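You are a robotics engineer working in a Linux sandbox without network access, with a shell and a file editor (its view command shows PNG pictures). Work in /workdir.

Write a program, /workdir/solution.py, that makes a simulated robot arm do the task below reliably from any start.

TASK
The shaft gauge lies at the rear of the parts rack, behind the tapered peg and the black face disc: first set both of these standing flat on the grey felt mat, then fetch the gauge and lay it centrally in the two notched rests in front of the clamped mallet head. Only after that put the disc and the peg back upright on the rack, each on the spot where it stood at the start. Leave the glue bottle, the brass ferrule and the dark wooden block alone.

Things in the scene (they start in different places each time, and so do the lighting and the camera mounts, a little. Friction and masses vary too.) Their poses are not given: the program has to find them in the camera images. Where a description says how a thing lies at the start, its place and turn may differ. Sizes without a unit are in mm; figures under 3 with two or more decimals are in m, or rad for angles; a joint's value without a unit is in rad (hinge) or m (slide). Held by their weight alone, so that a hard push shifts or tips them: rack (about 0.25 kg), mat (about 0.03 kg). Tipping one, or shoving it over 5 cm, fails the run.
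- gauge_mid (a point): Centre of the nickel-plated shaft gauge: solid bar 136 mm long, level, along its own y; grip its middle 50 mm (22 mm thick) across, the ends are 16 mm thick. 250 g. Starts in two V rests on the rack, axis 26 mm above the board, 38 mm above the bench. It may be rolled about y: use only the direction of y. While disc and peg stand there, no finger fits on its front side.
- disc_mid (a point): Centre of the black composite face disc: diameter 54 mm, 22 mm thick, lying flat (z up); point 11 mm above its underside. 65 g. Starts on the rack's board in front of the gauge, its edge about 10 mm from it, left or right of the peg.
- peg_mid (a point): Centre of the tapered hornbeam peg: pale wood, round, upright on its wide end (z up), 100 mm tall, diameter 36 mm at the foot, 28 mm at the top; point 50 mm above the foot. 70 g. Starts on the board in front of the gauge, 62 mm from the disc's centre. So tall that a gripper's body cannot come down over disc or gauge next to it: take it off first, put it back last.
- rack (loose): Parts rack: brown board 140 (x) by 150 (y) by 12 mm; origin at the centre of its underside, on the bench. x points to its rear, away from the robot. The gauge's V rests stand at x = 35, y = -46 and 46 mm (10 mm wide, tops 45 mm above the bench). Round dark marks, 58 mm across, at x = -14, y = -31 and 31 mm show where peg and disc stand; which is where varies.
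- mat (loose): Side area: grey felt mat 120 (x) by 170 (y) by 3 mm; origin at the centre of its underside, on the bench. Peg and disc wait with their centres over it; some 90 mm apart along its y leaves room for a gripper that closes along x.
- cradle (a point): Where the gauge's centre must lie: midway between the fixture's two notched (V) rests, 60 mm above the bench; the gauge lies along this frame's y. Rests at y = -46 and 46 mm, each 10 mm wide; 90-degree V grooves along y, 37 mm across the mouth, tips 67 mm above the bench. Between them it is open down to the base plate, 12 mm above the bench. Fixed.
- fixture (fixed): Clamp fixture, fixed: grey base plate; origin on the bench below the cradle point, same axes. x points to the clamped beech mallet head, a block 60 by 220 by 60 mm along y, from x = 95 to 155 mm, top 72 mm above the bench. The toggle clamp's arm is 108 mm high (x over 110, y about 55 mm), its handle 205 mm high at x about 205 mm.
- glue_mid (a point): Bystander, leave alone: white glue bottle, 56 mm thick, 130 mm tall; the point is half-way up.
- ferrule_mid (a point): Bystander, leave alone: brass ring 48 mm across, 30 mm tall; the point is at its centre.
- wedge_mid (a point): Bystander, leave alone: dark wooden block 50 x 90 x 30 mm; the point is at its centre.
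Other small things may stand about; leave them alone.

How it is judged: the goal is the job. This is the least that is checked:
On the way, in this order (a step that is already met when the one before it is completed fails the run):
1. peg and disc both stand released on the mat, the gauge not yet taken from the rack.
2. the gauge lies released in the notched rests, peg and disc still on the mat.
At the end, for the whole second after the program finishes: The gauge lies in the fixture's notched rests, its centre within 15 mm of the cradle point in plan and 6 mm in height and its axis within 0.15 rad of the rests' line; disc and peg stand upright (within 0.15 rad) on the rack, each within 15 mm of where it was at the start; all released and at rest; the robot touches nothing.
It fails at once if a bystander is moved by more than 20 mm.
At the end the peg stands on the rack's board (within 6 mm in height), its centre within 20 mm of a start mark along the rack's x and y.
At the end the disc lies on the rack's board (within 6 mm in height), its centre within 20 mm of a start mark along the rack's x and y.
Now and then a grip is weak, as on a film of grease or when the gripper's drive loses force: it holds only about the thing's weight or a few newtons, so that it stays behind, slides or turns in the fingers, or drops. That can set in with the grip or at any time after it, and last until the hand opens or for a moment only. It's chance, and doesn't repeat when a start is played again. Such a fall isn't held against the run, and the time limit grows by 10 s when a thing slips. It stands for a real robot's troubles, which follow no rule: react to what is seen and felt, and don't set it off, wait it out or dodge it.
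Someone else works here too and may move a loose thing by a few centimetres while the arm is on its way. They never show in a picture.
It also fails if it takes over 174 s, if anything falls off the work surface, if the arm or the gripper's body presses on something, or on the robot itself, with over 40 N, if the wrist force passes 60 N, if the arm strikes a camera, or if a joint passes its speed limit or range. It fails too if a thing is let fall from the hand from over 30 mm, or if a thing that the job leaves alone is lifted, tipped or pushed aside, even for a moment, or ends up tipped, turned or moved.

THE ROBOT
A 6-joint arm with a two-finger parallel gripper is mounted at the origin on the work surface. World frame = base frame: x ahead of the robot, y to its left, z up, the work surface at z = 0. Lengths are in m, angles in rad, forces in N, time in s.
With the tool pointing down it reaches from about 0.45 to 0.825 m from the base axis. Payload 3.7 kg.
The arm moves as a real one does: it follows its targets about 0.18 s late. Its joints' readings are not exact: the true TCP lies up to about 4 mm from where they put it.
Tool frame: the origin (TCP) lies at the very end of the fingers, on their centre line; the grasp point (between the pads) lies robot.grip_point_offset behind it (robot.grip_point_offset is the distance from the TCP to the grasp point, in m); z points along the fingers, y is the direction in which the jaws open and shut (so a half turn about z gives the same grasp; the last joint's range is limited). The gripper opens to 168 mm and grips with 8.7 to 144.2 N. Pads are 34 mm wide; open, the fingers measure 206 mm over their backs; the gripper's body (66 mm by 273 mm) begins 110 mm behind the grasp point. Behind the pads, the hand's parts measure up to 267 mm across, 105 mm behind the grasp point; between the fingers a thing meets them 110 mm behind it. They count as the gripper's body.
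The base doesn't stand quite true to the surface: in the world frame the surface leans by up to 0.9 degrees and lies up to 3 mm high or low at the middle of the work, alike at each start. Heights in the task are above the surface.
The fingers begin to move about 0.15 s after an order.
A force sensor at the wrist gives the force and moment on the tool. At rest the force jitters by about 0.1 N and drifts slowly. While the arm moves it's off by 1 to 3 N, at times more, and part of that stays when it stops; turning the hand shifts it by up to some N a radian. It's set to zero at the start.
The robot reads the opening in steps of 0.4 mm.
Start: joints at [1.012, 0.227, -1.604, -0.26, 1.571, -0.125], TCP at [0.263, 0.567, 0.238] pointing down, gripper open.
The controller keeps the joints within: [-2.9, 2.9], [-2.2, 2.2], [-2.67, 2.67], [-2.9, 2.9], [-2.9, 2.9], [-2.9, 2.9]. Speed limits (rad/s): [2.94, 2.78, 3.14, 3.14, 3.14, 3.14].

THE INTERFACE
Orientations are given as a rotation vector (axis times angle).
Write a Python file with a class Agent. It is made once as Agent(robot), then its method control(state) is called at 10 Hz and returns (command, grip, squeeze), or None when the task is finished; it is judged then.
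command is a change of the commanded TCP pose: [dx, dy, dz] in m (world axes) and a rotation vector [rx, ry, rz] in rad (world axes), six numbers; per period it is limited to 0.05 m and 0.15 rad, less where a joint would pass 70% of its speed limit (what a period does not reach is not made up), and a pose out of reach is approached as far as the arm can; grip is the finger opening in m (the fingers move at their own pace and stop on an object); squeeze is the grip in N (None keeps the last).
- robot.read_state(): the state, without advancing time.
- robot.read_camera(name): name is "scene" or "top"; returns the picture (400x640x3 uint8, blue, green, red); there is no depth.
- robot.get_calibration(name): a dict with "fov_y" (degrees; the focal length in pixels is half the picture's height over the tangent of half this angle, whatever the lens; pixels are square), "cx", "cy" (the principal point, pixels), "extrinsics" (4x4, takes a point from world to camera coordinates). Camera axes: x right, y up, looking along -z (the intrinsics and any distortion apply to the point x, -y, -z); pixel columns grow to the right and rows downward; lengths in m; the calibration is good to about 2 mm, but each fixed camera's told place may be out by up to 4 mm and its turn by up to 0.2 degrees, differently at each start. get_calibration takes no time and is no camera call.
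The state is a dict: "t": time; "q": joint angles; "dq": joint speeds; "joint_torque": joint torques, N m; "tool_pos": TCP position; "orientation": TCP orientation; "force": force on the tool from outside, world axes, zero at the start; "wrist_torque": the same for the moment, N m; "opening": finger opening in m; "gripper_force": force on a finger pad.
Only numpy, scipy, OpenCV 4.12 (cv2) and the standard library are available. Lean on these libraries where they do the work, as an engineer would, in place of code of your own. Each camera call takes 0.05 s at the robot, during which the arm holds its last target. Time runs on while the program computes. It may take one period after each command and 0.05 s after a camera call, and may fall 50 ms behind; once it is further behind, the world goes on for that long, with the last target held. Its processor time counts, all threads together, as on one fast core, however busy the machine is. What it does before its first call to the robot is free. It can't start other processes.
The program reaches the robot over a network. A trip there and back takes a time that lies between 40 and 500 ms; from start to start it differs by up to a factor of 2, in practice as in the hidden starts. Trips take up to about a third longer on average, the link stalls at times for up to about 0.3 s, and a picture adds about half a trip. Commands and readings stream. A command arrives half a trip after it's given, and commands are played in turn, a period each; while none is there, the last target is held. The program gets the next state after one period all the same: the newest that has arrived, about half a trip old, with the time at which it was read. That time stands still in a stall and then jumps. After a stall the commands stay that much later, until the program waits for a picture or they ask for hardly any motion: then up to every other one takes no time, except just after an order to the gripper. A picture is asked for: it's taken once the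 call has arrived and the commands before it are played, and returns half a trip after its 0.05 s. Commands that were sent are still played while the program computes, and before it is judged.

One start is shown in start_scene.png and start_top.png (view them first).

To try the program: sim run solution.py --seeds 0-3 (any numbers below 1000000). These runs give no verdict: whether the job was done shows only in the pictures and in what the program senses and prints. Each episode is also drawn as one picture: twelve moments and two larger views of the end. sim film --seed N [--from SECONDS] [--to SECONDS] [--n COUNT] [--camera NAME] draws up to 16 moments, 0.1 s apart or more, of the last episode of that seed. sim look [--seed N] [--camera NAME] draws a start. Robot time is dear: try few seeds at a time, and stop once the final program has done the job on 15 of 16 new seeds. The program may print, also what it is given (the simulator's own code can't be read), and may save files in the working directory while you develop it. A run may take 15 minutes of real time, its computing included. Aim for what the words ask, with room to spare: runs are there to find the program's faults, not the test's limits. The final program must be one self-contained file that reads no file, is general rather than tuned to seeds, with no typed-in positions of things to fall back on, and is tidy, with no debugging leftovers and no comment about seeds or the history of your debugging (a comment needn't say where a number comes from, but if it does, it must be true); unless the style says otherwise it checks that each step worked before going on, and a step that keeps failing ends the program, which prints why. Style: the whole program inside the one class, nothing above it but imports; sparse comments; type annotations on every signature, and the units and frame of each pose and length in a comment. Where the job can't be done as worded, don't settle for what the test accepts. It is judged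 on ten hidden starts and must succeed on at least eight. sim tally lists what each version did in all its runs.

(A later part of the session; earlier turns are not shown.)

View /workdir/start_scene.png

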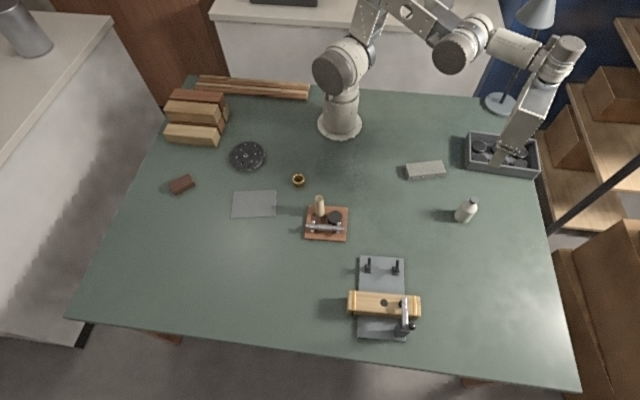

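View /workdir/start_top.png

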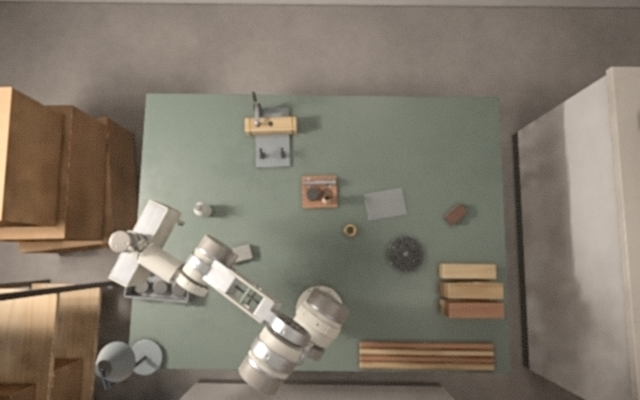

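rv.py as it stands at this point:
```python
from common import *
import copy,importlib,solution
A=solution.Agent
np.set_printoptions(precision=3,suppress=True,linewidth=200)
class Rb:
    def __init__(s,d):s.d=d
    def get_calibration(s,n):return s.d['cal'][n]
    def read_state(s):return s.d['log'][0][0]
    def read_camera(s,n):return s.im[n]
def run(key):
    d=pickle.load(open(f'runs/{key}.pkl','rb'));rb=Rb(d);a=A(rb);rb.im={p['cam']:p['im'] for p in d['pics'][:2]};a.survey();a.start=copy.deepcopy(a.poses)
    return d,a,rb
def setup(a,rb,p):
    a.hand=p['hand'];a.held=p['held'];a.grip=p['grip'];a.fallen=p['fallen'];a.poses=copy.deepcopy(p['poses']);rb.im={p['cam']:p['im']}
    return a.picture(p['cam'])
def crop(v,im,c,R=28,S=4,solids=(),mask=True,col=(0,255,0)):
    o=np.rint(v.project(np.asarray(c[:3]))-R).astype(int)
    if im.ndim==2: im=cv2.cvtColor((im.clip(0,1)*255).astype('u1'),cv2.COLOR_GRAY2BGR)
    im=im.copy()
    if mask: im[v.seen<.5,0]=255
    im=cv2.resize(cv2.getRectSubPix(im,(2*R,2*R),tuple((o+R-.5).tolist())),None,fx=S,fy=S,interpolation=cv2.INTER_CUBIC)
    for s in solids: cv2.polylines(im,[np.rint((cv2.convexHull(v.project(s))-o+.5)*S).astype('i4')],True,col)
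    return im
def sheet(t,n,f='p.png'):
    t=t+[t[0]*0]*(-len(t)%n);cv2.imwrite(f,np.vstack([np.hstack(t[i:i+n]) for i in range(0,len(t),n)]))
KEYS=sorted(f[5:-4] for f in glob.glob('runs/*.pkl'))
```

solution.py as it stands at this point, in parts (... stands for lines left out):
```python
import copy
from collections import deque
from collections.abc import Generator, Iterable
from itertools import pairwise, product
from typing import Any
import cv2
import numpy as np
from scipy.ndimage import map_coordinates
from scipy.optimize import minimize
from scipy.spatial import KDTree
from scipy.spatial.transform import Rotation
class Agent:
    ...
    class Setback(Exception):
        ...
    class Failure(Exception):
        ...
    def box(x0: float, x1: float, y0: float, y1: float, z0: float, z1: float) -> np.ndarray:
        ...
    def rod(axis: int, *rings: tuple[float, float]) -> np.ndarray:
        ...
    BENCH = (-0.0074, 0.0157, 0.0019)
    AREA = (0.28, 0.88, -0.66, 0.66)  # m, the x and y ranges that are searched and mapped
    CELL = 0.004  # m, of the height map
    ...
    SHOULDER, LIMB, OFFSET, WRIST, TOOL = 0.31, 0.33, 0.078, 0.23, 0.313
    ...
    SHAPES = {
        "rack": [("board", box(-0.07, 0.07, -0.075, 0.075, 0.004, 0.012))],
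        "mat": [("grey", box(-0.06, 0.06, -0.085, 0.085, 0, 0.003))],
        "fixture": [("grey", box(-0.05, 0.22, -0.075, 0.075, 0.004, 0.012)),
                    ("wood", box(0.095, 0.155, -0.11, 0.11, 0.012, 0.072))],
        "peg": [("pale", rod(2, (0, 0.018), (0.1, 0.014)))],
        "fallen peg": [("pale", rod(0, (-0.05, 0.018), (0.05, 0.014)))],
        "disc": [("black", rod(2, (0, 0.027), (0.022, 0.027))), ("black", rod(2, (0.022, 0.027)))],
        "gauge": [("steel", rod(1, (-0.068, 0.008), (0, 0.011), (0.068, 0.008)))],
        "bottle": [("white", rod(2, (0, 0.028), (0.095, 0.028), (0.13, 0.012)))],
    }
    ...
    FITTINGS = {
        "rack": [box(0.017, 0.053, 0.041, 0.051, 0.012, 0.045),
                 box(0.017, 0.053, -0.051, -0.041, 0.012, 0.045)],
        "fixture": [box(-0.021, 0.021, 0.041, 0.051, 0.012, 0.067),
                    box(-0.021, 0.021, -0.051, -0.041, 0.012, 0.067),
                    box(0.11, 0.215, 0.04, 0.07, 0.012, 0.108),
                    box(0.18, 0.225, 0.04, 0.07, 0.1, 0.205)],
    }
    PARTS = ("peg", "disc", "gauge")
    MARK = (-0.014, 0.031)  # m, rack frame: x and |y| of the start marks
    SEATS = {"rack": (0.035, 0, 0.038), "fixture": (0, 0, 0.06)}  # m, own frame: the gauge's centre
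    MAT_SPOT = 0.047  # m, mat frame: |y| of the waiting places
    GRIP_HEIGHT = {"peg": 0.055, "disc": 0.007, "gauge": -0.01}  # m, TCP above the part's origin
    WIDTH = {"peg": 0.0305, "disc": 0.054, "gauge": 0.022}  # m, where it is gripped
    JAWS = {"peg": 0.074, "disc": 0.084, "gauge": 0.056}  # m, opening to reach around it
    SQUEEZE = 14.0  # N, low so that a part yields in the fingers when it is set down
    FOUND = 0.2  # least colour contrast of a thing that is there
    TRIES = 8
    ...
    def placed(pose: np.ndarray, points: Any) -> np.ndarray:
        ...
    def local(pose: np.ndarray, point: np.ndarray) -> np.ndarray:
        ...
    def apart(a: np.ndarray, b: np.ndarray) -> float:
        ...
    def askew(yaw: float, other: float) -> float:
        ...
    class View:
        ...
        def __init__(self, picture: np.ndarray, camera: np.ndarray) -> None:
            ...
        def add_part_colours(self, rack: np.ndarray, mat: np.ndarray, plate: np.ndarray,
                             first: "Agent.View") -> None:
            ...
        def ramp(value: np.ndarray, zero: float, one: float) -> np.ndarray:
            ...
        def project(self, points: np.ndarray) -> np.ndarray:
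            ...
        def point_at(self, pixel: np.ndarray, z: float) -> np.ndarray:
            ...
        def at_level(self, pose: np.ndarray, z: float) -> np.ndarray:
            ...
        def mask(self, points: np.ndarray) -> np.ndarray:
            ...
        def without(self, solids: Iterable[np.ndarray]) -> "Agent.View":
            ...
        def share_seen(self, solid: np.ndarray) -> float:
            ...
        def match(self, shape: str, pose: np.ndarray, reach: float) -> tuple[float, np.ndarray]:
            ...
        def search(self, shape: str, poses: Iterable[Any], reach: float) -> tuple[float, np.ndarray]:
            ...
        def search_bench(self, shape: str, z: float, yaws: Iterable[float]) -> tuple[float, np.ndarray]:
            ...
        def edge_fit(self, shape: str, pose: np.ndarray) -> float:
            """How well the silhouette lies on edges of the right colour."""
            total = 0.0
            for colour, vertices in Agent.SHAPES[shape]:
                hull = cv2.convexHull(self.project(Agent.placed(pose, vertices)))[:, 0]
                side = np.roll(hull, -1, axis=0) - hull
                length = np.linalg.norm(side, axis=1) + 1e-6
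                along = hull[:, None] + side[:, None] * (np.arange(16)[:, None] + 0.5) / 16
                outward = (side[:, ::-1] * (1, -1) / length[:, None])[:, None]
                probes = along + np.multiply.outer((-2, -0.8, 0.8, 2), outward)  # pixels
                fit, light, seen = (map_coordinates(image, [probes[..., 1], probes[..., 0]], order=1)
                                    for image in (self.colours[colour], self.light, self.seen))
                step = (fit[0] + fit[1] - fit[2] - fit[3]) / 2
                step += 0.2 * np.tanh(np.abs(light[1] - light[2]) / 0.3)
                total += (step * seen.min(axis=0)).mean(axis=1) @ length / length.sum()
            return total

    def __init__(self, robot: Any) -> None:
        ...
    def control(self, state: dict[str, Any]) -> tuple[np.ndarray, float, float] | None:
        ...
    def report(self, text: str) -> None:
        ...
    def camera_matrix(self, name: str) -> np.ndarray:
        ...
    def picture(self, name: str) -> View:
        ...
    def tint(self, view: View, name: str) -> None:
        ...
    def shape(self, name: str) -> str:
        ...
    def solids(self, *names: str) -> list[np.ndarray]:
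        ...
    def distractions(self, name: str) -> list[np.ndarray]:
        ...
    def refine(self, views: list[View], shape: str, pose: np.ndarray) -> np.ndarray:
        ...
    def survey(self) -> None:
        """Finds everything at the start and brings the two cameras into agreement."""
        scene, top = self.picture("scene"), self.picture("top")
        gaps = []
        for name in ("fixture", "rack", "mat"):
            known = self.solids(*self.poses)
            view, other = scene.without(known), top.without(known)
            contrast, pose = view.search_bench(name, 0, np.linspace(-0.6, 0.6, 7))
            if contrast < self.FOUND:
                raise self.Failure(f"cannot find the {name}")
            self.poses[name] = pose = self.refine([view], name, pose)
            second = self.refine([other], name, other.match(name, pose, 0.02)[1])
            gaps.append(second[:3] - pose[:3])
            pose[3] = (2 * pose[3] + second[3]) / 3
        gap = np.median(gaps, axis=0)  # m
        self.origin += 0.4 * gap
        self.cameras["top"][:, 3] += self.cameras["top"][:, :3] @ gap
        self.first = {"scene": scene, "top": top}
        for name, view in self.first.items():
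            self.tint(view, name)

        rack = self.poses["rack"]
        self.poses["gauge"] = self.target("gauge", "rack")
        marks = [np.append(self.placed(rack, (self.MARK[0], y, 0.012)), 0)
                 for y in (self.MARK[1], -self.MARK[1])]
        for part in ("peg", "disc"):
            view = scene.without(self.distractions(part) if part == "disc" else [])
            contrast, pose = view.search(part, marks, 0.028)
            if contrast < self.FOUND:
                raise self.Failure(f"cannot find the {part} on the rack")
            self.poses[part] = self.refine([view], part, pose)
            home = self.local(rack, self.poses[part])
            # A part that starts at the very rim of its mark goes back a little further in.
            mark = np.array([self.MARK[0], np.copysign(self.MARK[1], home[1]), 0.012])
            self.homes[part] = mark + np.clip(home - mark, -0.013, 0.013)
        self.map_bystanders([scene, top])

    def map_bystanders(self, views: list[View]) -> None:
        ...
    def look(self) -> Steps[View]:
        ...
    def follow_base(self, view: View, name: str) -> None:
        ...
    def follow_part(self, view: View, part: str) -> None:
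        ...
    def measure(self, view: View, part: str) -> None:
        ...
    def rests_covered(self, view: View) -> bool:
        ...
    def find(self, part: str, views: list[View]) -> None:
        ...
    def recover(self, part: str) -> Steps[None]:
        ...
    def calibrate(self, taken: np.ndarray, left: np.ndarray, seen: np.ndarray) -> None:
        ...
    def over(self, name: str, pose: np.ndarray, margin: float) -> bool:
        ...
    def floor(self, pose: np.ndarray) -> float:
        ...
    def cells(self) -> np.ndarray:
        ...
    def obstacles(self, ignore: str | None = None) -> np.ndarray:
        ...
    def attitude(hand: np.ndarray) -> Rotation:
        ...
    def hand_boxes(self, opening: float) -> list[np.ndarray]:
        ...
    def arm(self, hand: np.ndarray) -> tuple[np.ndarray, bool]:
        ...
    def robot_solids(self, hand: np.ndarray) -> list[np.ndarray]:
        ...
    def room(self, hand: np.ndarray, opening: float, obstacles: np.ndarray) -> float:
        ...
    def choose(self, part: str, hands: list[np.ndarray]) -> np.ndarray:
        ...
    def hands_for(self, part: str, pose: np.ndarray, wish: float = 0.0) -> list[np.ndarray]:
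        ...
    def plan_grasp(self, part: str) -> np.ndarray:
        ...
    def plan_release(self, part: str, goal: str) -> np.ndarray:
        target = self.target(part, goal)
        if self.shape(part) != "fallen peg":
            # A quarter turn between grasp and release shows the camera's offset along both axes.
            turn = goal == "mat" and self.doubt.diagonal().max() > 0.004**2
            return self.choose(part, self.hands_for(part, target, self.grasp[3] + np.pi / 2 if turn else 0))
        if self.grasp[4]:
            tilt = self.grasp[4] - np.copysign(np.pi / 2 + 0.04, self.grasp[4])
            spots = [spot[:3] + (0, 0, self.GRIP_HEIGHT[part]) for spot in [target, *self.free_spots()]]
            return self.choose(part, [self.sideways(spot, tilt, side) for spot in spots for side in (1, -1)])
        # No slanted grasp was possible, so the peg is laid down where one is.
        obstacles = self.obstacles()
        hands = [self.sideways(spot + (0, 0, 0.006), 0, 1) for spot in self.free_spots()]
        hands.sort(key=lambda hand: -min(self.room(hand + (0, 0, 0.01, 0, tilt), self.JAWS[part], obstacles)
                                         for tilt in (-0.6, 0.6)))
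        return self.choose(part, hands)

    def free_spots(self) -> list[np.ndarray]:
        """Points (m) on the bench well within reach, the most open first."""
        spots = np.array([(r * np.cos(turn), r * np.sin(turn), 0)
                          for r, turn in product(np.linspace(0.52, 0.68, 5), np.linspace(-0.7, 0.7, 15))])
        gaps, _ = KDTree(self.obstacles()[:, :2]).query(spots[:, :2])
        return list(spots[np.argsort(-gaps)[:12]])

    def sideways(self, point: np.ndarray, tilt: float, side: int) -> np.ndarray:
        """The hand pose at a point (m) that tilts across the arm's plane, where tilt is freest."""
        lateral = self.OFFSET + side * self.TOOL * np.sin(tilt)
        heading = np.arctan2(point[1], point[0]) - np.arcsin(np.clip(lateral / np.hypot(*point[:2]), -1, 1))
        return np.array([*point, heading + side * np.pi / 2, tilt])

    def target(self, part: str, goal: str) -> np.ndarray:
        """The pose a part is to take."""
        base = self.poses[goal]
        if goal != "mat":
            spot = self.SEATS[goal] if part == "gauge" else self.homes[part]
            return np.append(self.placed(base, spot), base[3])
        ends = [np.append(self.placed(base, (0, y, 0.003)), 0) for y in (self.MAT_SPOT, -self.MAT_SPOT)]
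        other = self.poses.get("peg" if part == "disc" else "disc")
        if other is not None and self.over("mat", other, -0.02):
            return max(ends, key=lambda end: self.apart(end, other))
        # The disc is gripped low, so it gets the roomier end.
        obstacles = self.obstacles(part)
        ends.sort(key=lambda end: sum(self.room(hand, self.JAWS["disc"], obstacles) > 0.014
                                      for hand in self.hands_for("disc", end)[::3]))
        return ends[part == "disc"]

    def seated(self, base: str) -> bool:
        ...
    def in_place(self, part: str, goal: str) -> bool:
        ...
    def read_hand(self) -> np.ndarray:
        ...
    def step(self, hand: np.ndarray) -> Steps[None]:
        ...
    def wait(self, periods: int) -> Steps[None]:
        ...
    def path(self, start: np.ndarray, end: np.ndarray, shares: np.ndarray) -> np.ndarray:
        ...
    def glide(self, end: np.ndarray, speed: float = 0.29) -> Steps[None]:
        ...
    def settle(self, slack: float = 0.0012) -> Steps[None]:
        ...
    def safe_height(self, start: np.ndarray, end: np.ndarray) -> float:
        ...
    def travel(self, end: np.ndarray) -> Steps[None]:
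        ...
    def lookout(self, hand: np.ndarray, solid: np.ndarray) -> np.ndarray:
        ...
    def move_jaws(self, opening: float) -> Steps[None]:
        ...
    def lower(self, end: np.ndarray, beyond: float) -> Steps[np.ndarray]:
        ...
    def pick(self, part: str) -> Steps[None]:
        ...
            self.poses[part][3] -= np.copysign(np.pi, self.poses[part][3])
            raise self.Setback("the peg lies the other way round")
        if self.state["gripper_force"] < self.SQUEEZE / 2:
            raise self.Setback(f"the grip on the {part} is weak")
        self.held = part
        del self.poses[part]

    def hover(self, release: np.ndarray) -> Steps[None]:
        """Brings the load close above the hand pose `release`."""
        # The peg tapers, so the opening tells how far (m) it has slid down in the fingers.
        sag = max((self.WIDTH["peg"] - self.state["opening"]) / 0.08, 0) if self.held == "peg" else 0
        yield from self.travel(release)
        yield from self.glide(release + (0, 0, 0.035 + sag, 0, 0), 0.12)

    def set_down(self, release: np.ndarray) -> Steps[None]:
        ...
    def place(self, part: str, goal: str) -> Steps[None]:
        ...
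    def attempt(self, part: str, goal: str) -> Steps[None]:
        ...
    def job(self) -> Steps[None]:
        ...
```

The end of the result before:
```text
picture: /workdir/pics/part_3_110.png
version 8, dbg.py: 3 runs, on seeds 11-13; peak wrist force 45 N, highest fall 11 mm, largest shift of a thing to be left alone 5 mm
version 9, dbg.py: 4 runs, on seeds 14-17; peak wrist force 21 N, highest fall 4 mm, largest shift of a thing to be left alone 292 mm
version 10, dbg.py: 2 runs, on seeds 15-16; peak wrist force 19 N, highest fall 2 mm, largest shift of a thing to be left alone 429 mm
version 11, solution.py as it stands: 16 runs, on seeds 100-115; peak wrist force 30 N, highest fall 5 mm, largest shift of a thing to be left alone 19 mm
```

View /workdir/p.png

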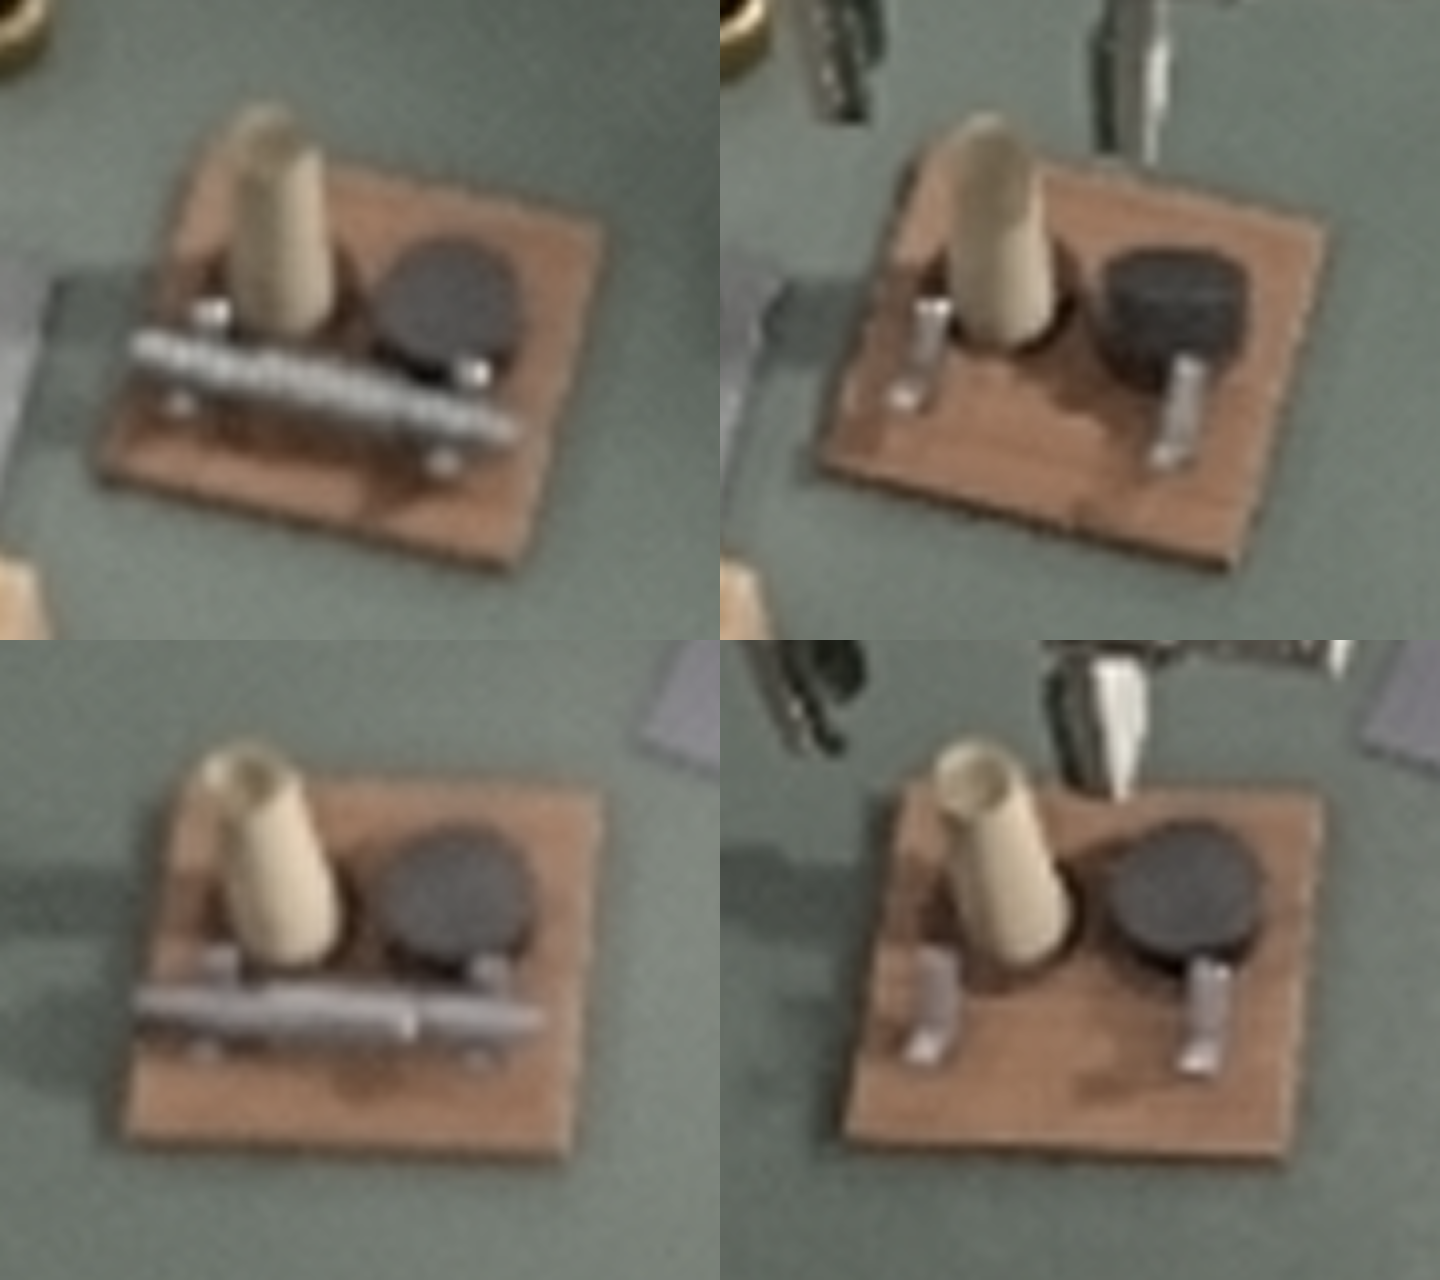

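```bash
cd /workdir; sim tally; python3 - <<'E'
import cv2,numpy as np
im=cv2.imread('pics/part_3_110.png');print(im.shape)
h,w=im.shape[0]//4,im.shape[1]//4
T=[cv2.resize(im[r*h:(r+1)*h,c*w:(c+1)*w][int(h*.3):int(h*.65),int(w*.36):int(w*.63)],(420,400),interpolation=cv2.INTER_CUBIC) for r in range(4) for c in range(4)]
cv2.imwrite('p.png',np.vstack([np.hstack(T[i:i+4]) for i in range(0,16,4)]))
E
```

View /workdir/p.png

View /workdir/pics/film_43_15.png

```text
version 1, grab.py: 12 runs, on seeds 0-11; peak wrist force 0 N, highest fall 0 mm, largest shift of a thing to be left alone 0 mm
version 2, probe.py: 1 runs, on seeds 0; peak wrist force 60 N, highest fall 0 mm, largest shift of a thing to be left alone 0 mm
version 3, probe.py: 1 runs, on seeds 0; peak wrist force 14 N, highest fall 0 mm, largest shift of a thing to be left alone 0 mm
version 4, dbg.py: 2 runs, on seeds 1-2; peak wrist force 60 N, highest fall 0 mm, largest shift of a thing to be left alone 669 mm
version 5, dbg.py: 6 runs, on seeds 3-8; peak wrist force 66 N, highest fall 0 mm, largest shift of a thing to be left alone 737 mm
version 6, dbg.py: 8 runs, on seeds 0-4,8-10; peak wrist force 67 N, highest fall 0 mm, largest shift of a thing to be left alone 516 mm
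version 7, dbg.py: 4 runs, on seeds 0-3; peak wrist force 25 N, highest fall 4 mm, largest shift of a thing to be left alone 739 mm
version 8, dbg.py: 3 runs, on seeds 11-13; peak wrist force 45 N, highest fall 11 mm, largest shift of a thing to be left alone 5 mm
version 9, dbg.py: 4 runs, on seeds 14-17; peak wrist force 21 N, highest fall 4 mm, largest shift of a thing to be left alone 292 mm
version 10, dbg.py: 2 runs, on seeds 15-16; peak wrist force 19 N, highest fall 2 mm, largest shift of a thing to be left alone 429 mm
version 11, solution.py as it stands: 16 runs, on seeds 100-115; peak wrist force 30 N, highest fall 5 mm, largest shift of a thing to be left alone 19 mm
(900, 1200, 3)
```

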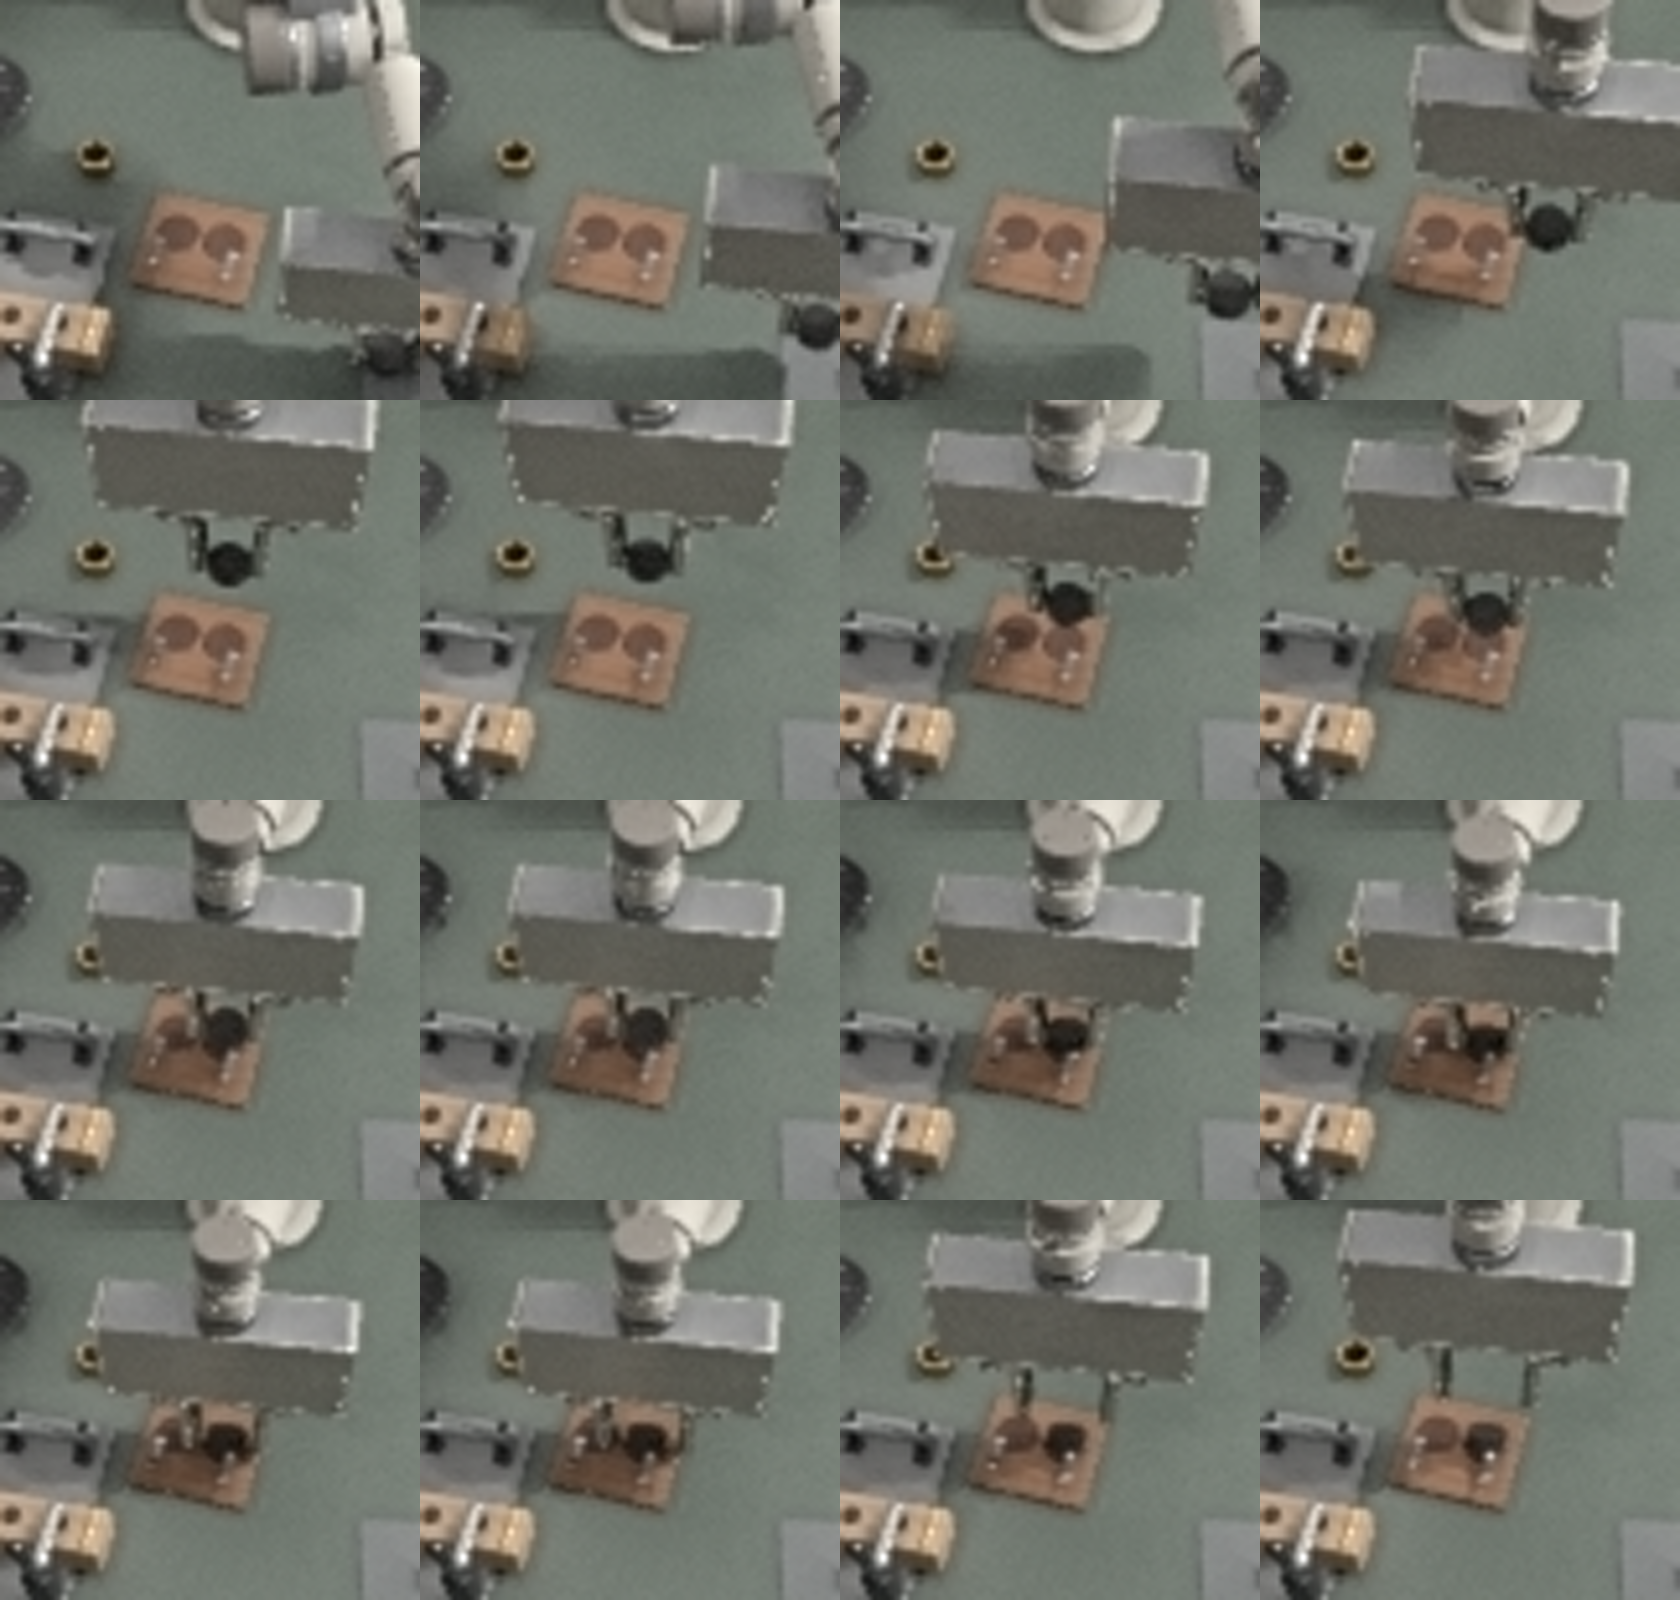

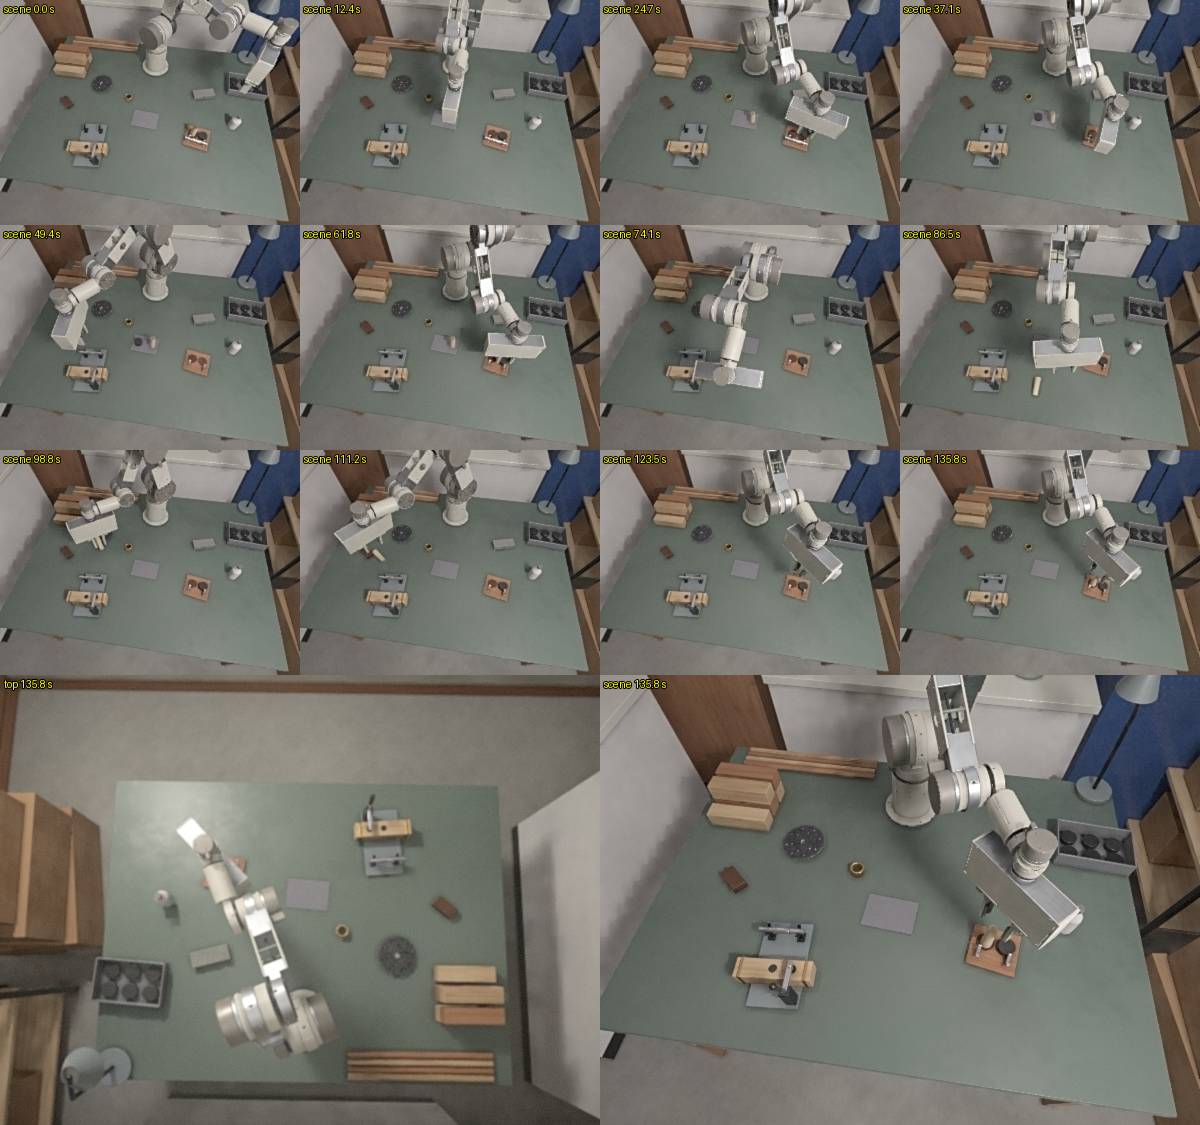

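```bash
cd /workdir; cp solution.py v11.py; python3 - <<'E'
exec(open('ed.py').read())
between("    def hover(","    def job(",'''    def sag(self) -> float:
        """How far (m) a held peg has slid down in the fingers, told by its taper."""
        return max((self.WIDTH["peg"] - self.state["opening"]) / 0.08, 0) if self.held == "peg" else 0

    def stand_off(self, release: np.ndarray) -> np.ndarray:
        """The hand pose beside `release` at which a round part comes down clear of its neighbours."""
        if self.shape(self.held) not in ("peg", "disc"):
            return release
        obstacles = self.obstacles()
        away = release[:2] - obstacles[obstacles[:, 2] > 0.02, :2]
        gaps = np.linalg.norm(away, axis=1)
        lacking = np.clip(self.SHAPES[self.held][0][1][:, 0].max() + 0.014 - gaps, 0, 0.014)  # m
        if not lacking.any():
            return release
        way = lacking @ away
        return release + (*(lacking.max() * way / np.linalg.norm(way)), 0, 0, 0)

    def hover(self, release: np.ndarray) -> Steps[None]:
        """Brings the load close above the hand pose `release`."""
        beside = self.stand_off(release)
        yield from self.travel(beside)
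        yield from self.glide(beside + (0, 0, 0.035 + self.sag(), 0, 0), 0.12)

    def touch_down(self, release: np.ndarray) -> Steps[bool]:
        """Takes the load from hovering to the hand pose `release`; False if it stops short."""
        beyond = 0.008 if release[4] else 0.002  # m
        yield from self.settle()
        push = yield from self.lower(release, beyond)
        high = self.hand[2] - release[2]
        if high > 0.011 + self.sag():
            return False
        shift = release[:2] - self.hand[:2]
        jaws = np.array([-np.sin(release[3]), np.cos(release[3])])
        if self.held == "gauge" and high > 0.002 and abs(push[:2] @ jaws) > 0.4 * push[2]:
            # It has met a flank of the V, as far from the middle as it is too high.
            shift = np.sign(push[:2] @ jaws) * high * jaws
        if np.linalg.norm(shift) > 0.002:
            yield from self.glide(self.hand + (*shift, 0.0015, 0, 0), 0.02)
            yield from self.settle()
            yield from self.lower(release, beyond)
        return True

    def let_go(self) -> Steps[None]:
        part, self.held = self.held, None
        yield from self.move_jaws(self.JAWS[part])

    def put_down(self, release: np.ndarray) -> Steps[None]:
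        yield from self.hover(release)
        yield from self.touch_down(release)
        yield from self.let_go()

    def place(self, part: str, goal: str) -> Steps[None]:
        release = self.plan_release(part, goal)
        watch = goal != "fixture" and self.shape(part) != "fallen peg"
        if watch:
            spot = self.placed(self.target(part, goal), self.box(-0.04, 0.04, -0.04, 0.04, 0, 0))
            yield from self.travel(self.lookout(release, spot))
            yield from self.look()
            release = self.plan_release(part, goal)
        yield from self.hover(release)
        if watch:
            yield from self.look()
            if self.apart(moved := self.plan_release(part, goal), release) > 0.003:
                yield from self.hover(release := moved)
        if not (yield from self.touch_down(release)) and watch:
            if part == "disc":  # it may have turned onto its edge: set down aslant, it falls flat
                yield from self.put_down(self.choose(part, self.slanted(self.free_spots(), 0.024, 0.6)))
            raise self.Setback(f"the {part} did not come down flat")
        yield from self.let_go()
        if self.shape(part) == "fallen peg":
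            if not release[4]:
                return
            self.fallen = False
        self.poses[part] = (self.target(part, goal) if part == "gauge"
                            else np.array([*release[:2], self.floor(release), 0]))
        yield from self.travel(self.lookout(release, self.solids(part)[0]))
        view = yield from self.look()
        if part in self.poses:
            self.measure(view, part)
        if watch and part in self.poses:
            self.calibrate(self.grasp, release, self.poses[part])

    def attempt(self, part: str, goal: str) -> Steps[None]:
        if self.held:
            self.report(f"putting the {self.held} back")
            yield from self.put_down(self.grasp)
        elif part not in self.poses:
            self.report(f"looking for the {part}")
            yield from self.recover(part)
        else:
            self.report(f"taking the {part} to the {goal}")
            yield from self.pick(part)
            yield from self.place(part, goal)

''')
rep('''            spots = [spot[:3] + (0, 0, self.GRIP_HEIGHT[part]) for spot in [target, *self.free_spots()]]
            return self.choose(part, [self.sideways(spot, tilt, side) for spot in spots for side in (1, -1)])
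''','''            return self.choose(part, self.slanted([target, *self.free_spots()], self.GRIP_HEIGHT[part], tilt))
''')
rep('''[self.sideways(spot + (0, 0, 0.006), 0, 1) for spot in self.free_spots()]''','''self.slanted(self.free_spots(), 0.006, 0)''')
between("    def sideways(","    def target(",'''    def slanted(self, spots: list[np.ndarray], height: float, tilt: float) -> list[np.ndarray]:
        """Hand poses `height` (m) above the spots, tilted across the arm's plane, where that is freest."""
        hands = []
        for (x, y, z, *_), side in product(spots, (1, -1)):
            lateral = self.OFFSET + side * self.TOOL * np.sin(tilt)
            heading = np.arctan2(y, x) - np.arcsin(np.clip(lateral / np.hypot(x, y), -1, 1))
            hands.append(np.array([x, y, z + height, heading + side * np.pi / 2, tilt]))
        return hands

''')
rep("np.clip(home - mark, -0.013, 0.013)","np.clip(home - mark, -0.014, 0.014)")
save()
E
awk 'length>110' solution.py
cat > x4.py <<'E'
_so=Agent.stand_off
def so(s,release):
    r=_so(s,release)
    if np.any(r!=release): print('   standoff',s.held,((r-release)[:2]*1000).round(1))
    if s.held=='disc' and s.seated('fixture') and s.over('rack',release,0) and not s.__dict__.get('once') and int(s.key)==KEY:
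        s.once=1;print('   TEST: aim at the rest tip');return release+(*(s.placed(s.poses['rack'],(.009,0,0))-s.poses['rack'][:3]),0,0)
    return r
Agent.stand_off=so
KEY=33601
E
python3 mkdbg.py dbg.py x4.py; sim run dbg.py --seeds 4; sim run dbg.py --seeds 110; sim tally | tail -2
```

```text
seed 4: ran (98.28 s, 1.82 s of it while the program computed)
  peaks (forces smoothed over 0.04 s; joint_speed as a share of its limit): {'wrist_N': 30.29, 'joint_speed': 0.31}
  printed:
    key 33601
       {'fixture': [0.477, 0.115, 0.0, -0.007], 'rack': [0.521, 0.341, 0.0, -0.475], 'mat': [0.47, -0.315, 0.0, -0.162], 'bottle': [0.431, 0.536, 0.0, 0.0]} {'peg': [-11.3, -29.2], 'disc': [-9.0, 30.7]} [ 1.2678 -1.4054 -7.4   ]
    0.0 s: taking the peg to the mat
       touch [-1.5  0.6  3.6] dz 0.0 width 30.3
       miss [-0.1 -0.8] yaws 0.05 -1.52 origin [ 1.4 -0.9]
    21.1 s: taking the disc to the mat
       touch [-0.7  0.8  3.2] dz 0.8 width 53.5
       miss [ 3.8 -1.6] yaws -0.61 -0.08 origin [ 1.  -1.1]
    42.1 s: taking the gauge to the fixture
       touch [2.7 0.1 3.9] dz 2.2 width 21.7
       touch [-4.1 -1.6  8. ] dz 0.2 width 21.7
       60.9 moved rack [-4.2  2.1  0.   1.4] hand [0.4  0.11 0.14 1.56 0.  ]
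       axial 2
    60.9 s: taking the disc to the rack
       standoff disc [-11.9  -0.1]
       TEST: aim at the rest tip
       touch [-4.  -3.2 13.7] dz 10.7 width 53.5
       touch [ 1.2 -1.4 12.5] dz 9.5 width 53.9
       miss [1.6 1.4] yaws 0.05 0.05 origin [ 1.3 -1.7]
    78.2 s: taking the peg to the rack
       standoff peg [-0.6  0.8]
       touch [-0.3 -0.5  3.9] dz -0.1 width 30.3
       miss [-1.   3.6] yaws 0.04 0.04 origin [ 1.6 -3.4]
    96.7 s: done
    cpu 4.0
     final gauge [0. 2. 0.]
     final disc [1.6 1.4 0. ]
     final peg [-1.   3.6  0. ]
seed 4 drawn, picture: /workdir/pics/film_60_4.png
1 run
seed 110: ran (102.51 s, 2.15 s of it while the program computed)
  peaks (forces smoothed over 0.04 s; joint_speed as a share of its limit): {'wrist_N': 22.94, 'joint_speed': 0.58}
  printed:
    key 51151
       {'fixture': [0.474, -0.203, 0.0, -0.06], 'rack': [0.446, -0.015, 0.0, -0.117], 'mat': [0.568, 0.283, 0.0, 0.101], 'bottle': [0.44, 0.568, 0.0, 0.0]} {'peg': [-9.7, -29.4], 'disc': [-8.9, 32.5]} [-4.0016 -0.8685 -7.4   ]
    0.0 s: taking the peg to the mat
       6.6 moved rack [ 4.7 -0.6  0.  15. ] hand [ 0.43 -0.04  0.15  0.01  0.  ]
       6.6 moved gauge [ 4.7 -0.  -0.  15. ] hand [ 0.43 -0.04  0.15  0.01  0.  ]
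       6.6 moved peg [ 5.1 -0.8 -0.  15. ] hand [ 0.43 -0.04  0.15  0.01  0.  ]
       6.6 moved disc [ 4.2 -0.6 -0.  15. ] hand [ 0.43 -0.04  0.15  0.01  0.  ]
       touch [-0.6  0.6  3.6] dz -0.0 width 30.3
       miss [1.7 7.3] yaws 0.03 -1.54 origin [-6.2 -4.9]
    21.3 s: taking the disc to the mat
       touch [-1.2 -0.2  6.2] dz 0.1 width 53.5
       miss [-5.3 -5.2] yaws -0.23 0.03 origin [-7.5 -1.1]
    36.9 s: taking the gauge to the fixture
    44.1 s: the gauge slipped from the fingers
    45.0 s: looking for the gauge
    48.4 s: found the gauge at [ 0.482 -0.018  0.038 -0.115]
    48.4 s: taking the gauge to the fixture
       touch [2.6 0.1 3.5] dz 3.9 width 21.7
       touch [-1.9  1.9  9.7] dz 0.0 width 21.7
       axial 0
    66.7 s: taking the disc to the rack
       standoff disc [-12.1  -3.8]
       touch [-1.5 -0.1  6.5] dz 0.4 width 53.5
       touch [-1.8 -0.3  7.2] dz 0.4 width 53.5
       miss [1.5 0.8] yaws 0.01 0.01 origin [-7.4 -1.5]
    83.9 s: taking the peg to the rack
       standoff peg [-3.4  2.1]
       touch [-1.7  1.3  6.8] dz 0.1 width 30.3
       touch [-1.4  1.9  6.3] dz 0.1 width 30.3
       miss [-0.9  1.3] yaws 0.01 0.01 origin [-7.3 -2.1]
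    100.8 s: done
    cpu 5.3
     final gauge [0. 0. 0.]
     final disc [1.5 0.8 0. ]
     final peg [-0.9  1.3  0. ]
seed 110 drawn, picture: /workdir/pics/film_61_110.png
1 run
version 12, dbg.py: 2 runs, on seeds 4,110; peak wrist force 30 N, highest fall 5 mm, largest shift of a thing to be left alone 8 mm
The program as it stands hasn't run.
```

```bash
cd /workdir; python3 - <<'E'
exec(open('ed.py').read())
rep("if high > 0.011 + self.sag():",'if high > (0.005 if self.held == "disc" else 0.011) + self.sag():')
rep('''                step += 0.2 * np.tanh(np.abs(light[1] - light[2]) / 0.3)
''','''                if shape != "rack":  # its dark side wall gives two edges in brightness
                    step += 0.2 * np.tanh(np.abs(light[1] - light[2]) / 0.3)
''')
save()
E
cat > t10.py <<'E'
from rv import *
import sys
for k in KEYS[int(sys.argv[1])::4]:
    d,a,rb=run(k);cur=a.poses['rack'];out=[];v=a.first['scene']
    g=a.local(cur,a.refine([v.without(a.distractions('gauge'))],'gauge',a.poses['gauge']))[0]*1000
    for p in d['pics'][2:]:
        if p['cam']!='scene':continue
        v=setup(a,rb,p);a.poses['rack']=cur;gone='gauge' not in a.poses or a.poses['gauge'][2]>.05;a.follow_base(v,'rack')
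        if a.poses['rack'] is not cur: out.append((round(p['t']),'after' if gone else 'BEFORE',((a.poses['rack']-cur)*1000).round().tolist()))
        cur=a.poses['rack']
    print(k,round(g,1),{n:(h[:2]*1000).round() for n,h in a.homes.items()},out)
E
for i in 0 1 2 3; do OMP_NUM_THREADS=1 python3 t10.py $i >o$i.txt 2>&1 & done; wait; cat o[0-3].txt
python3 mkdbg.py dbg.py x4.py; sim run dbg.py --seeds 4; sim tally | tail -2
```

```text
27987 33.4 {'peg': array([-17.,  29.]), 'disc': array([-13., -31.])} [(92, 'after', [3.0, 0.0, 0.0, 0.0])]
40415 33.9 {'peg': array([-15., -29.]), 'disc': array([-11.,  31.])} []
55973 30.8 {'peg': array([-28.,  45.]), 'disc': array([-10., -30.])} []
64883 33.0 {'peg': array([-28., -43.]), 'disc': array([-15.,  31.])} [(53, 'after', [-3.0, 1.0, 0.0, -11.0])]
74835 31.2 {'peg': array([-28.,  36.]), 'disc': array([-14., -29.])} []
33601 34.0 {'peg': array([-13., -28.]), 'disc': array([-11.,  32.])} [(61, 'after', [-4.0, 2.0, 0.0, 9.0])]
46567 32.4 {'peg': array([-14.,  33.]), 'disc': array([-15., -30.])} []
57939 35.9 {'peg': array([-17.,  30.]), 'disc': array([-10., -31.])} []
67626 32.9 {'peg': array([-15.,  34.]), 'disc': array([-10., -32.])} [(75, 'after', [-4.0, 0.0, 0.0, 1.0])]
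79402 31.2 {'peg': array([-13.,  33.]), 'disc': array([ -6., -30.])} [(92, 'after', [3.0, -1.0, 0.0, 7.0]), (120, 'after', [4.0, 0.0, 0.0, 2.0])]
36326 33.7 {'peg': array([-14.,  32.]), 'disc': array([-10., -31.])} []
51151 32.7 {'peg': array([-12., -30.]), 'disc': array([-11.,  32.])} [(67, 'after', [-5.0, 0.0, 0.0, -2.0])]
59905 33.8 {'peg': array([-16.,  30.]), 'disc': array([-12., -30.])} []
71620 35.5 {'peg': array([-16.,  37.]), 'disc': array([ -9., -31.])} []
97882 32.8 {'peg': array([-22., -37.]), 'disc': array([-13.,  31.])} []
39165 32.5 {'peg': array([-13., -29.]), 'disc': array([-10.,  33.])} []
54755 31.2 {'peg': array([-18., -26.]), 'disc': array([-12.,  32.])} []
60024 33.3 {'peg': array([-28., -30.]), 'disc': array([-12.,  32.])} []
71949 33.0 {'peg': array([-14., -31.]), 'disc': array([-9., 34.])} [(79, 'after', [7.0, -0.0, 0.0, 3.0])]
seed 4: ran (132.57 s, 2.98 s of it while the program computed)
  peaks (forces smoothed over 0.04 s; joint_speed as a share of its limit): {'wrist_N': 25.64, 'joint_speed': 0.43}
  printed:
    key 33601
       {'fixture': [0.477, 0.115, 0.0, -0.007], 'rack': [0.522, 0.339, 0.0, -0.475], 'mat': [0.47, -0.315, 0.0, -0.162], 'bottle': [0.431, 0.536, 0.0, 0.0]} {'peg': [-13.2, -28.4], 'disc': [-10.9, 31.8]} [ 0.6754 -1.4054 -7.4   ]
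    0.0 s: taking the peg to the mat
       touch [-0.7  0.1  3.6] dz 0.1 width 30.3
       miss [-0.6 -1.3] yaws 0.05 -1.52 origin [ 1.2 -0.9]
    20.4 s: taking the disc to the mat
       touch [-0.8  1.   4.5] dz 0.7 width 53.5
       miss [ 4.7 -1.2] yaws -0.61 -0.08 origin [ 0.9 -1.5]
    40.9 s: taking the gauge to the fixture
       touch [2.1 0.2 4.1] dz 2.2 width 21.7
       touch [-0.4 -0.5  4.5] dz 0.2 width 21.7
       axial 2
    60.0 s: taking the disc to the rack
       standoff disc [-12.4   0.7]
       TEST: aim at the rest tip
       touch [-2.4 -2.2 10.5] dz 10.1 width 53.5
       touch [-0.6 -0.1  3.7] dz 1.3 width 53.9
    84.5 s: the disc did not come down flat
    85.2 s: looking for the disc
    91.4 s: cannot see the disc
    92.7 s: looking for the disc
    97.8 s: cannot see the disc
    99.0 s: looking for the disc
    104.2 s: cannot see the disc
    105.5 s: looking for the disc
    110.7 s: cannot see the disc
    111.9 s: looking for the disc
    117.2 s: cannot see the disc
    118.5 s: looking for the disc
    123.6 s: cannot see the disc
    124.8 s: looking for the disc
    129.9 s: cannot see the disc
    131.2 s: stopped: cannot get the disc onto the rack
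    cpu 7.3
     final gauge [0. 2. 0.]
     final peg [ -22.3 -592.6   -9. ]
seed 4 drawn, picture: /workdir/pics/film_62_4.png
1 run
version 13, dbg.py: 1 runs, on seeds 4; peak wrist force 26 N, highest fall 0 mm, largest shift of a thing to be left alone 589 mm
The program as it stands hasn't run.
```

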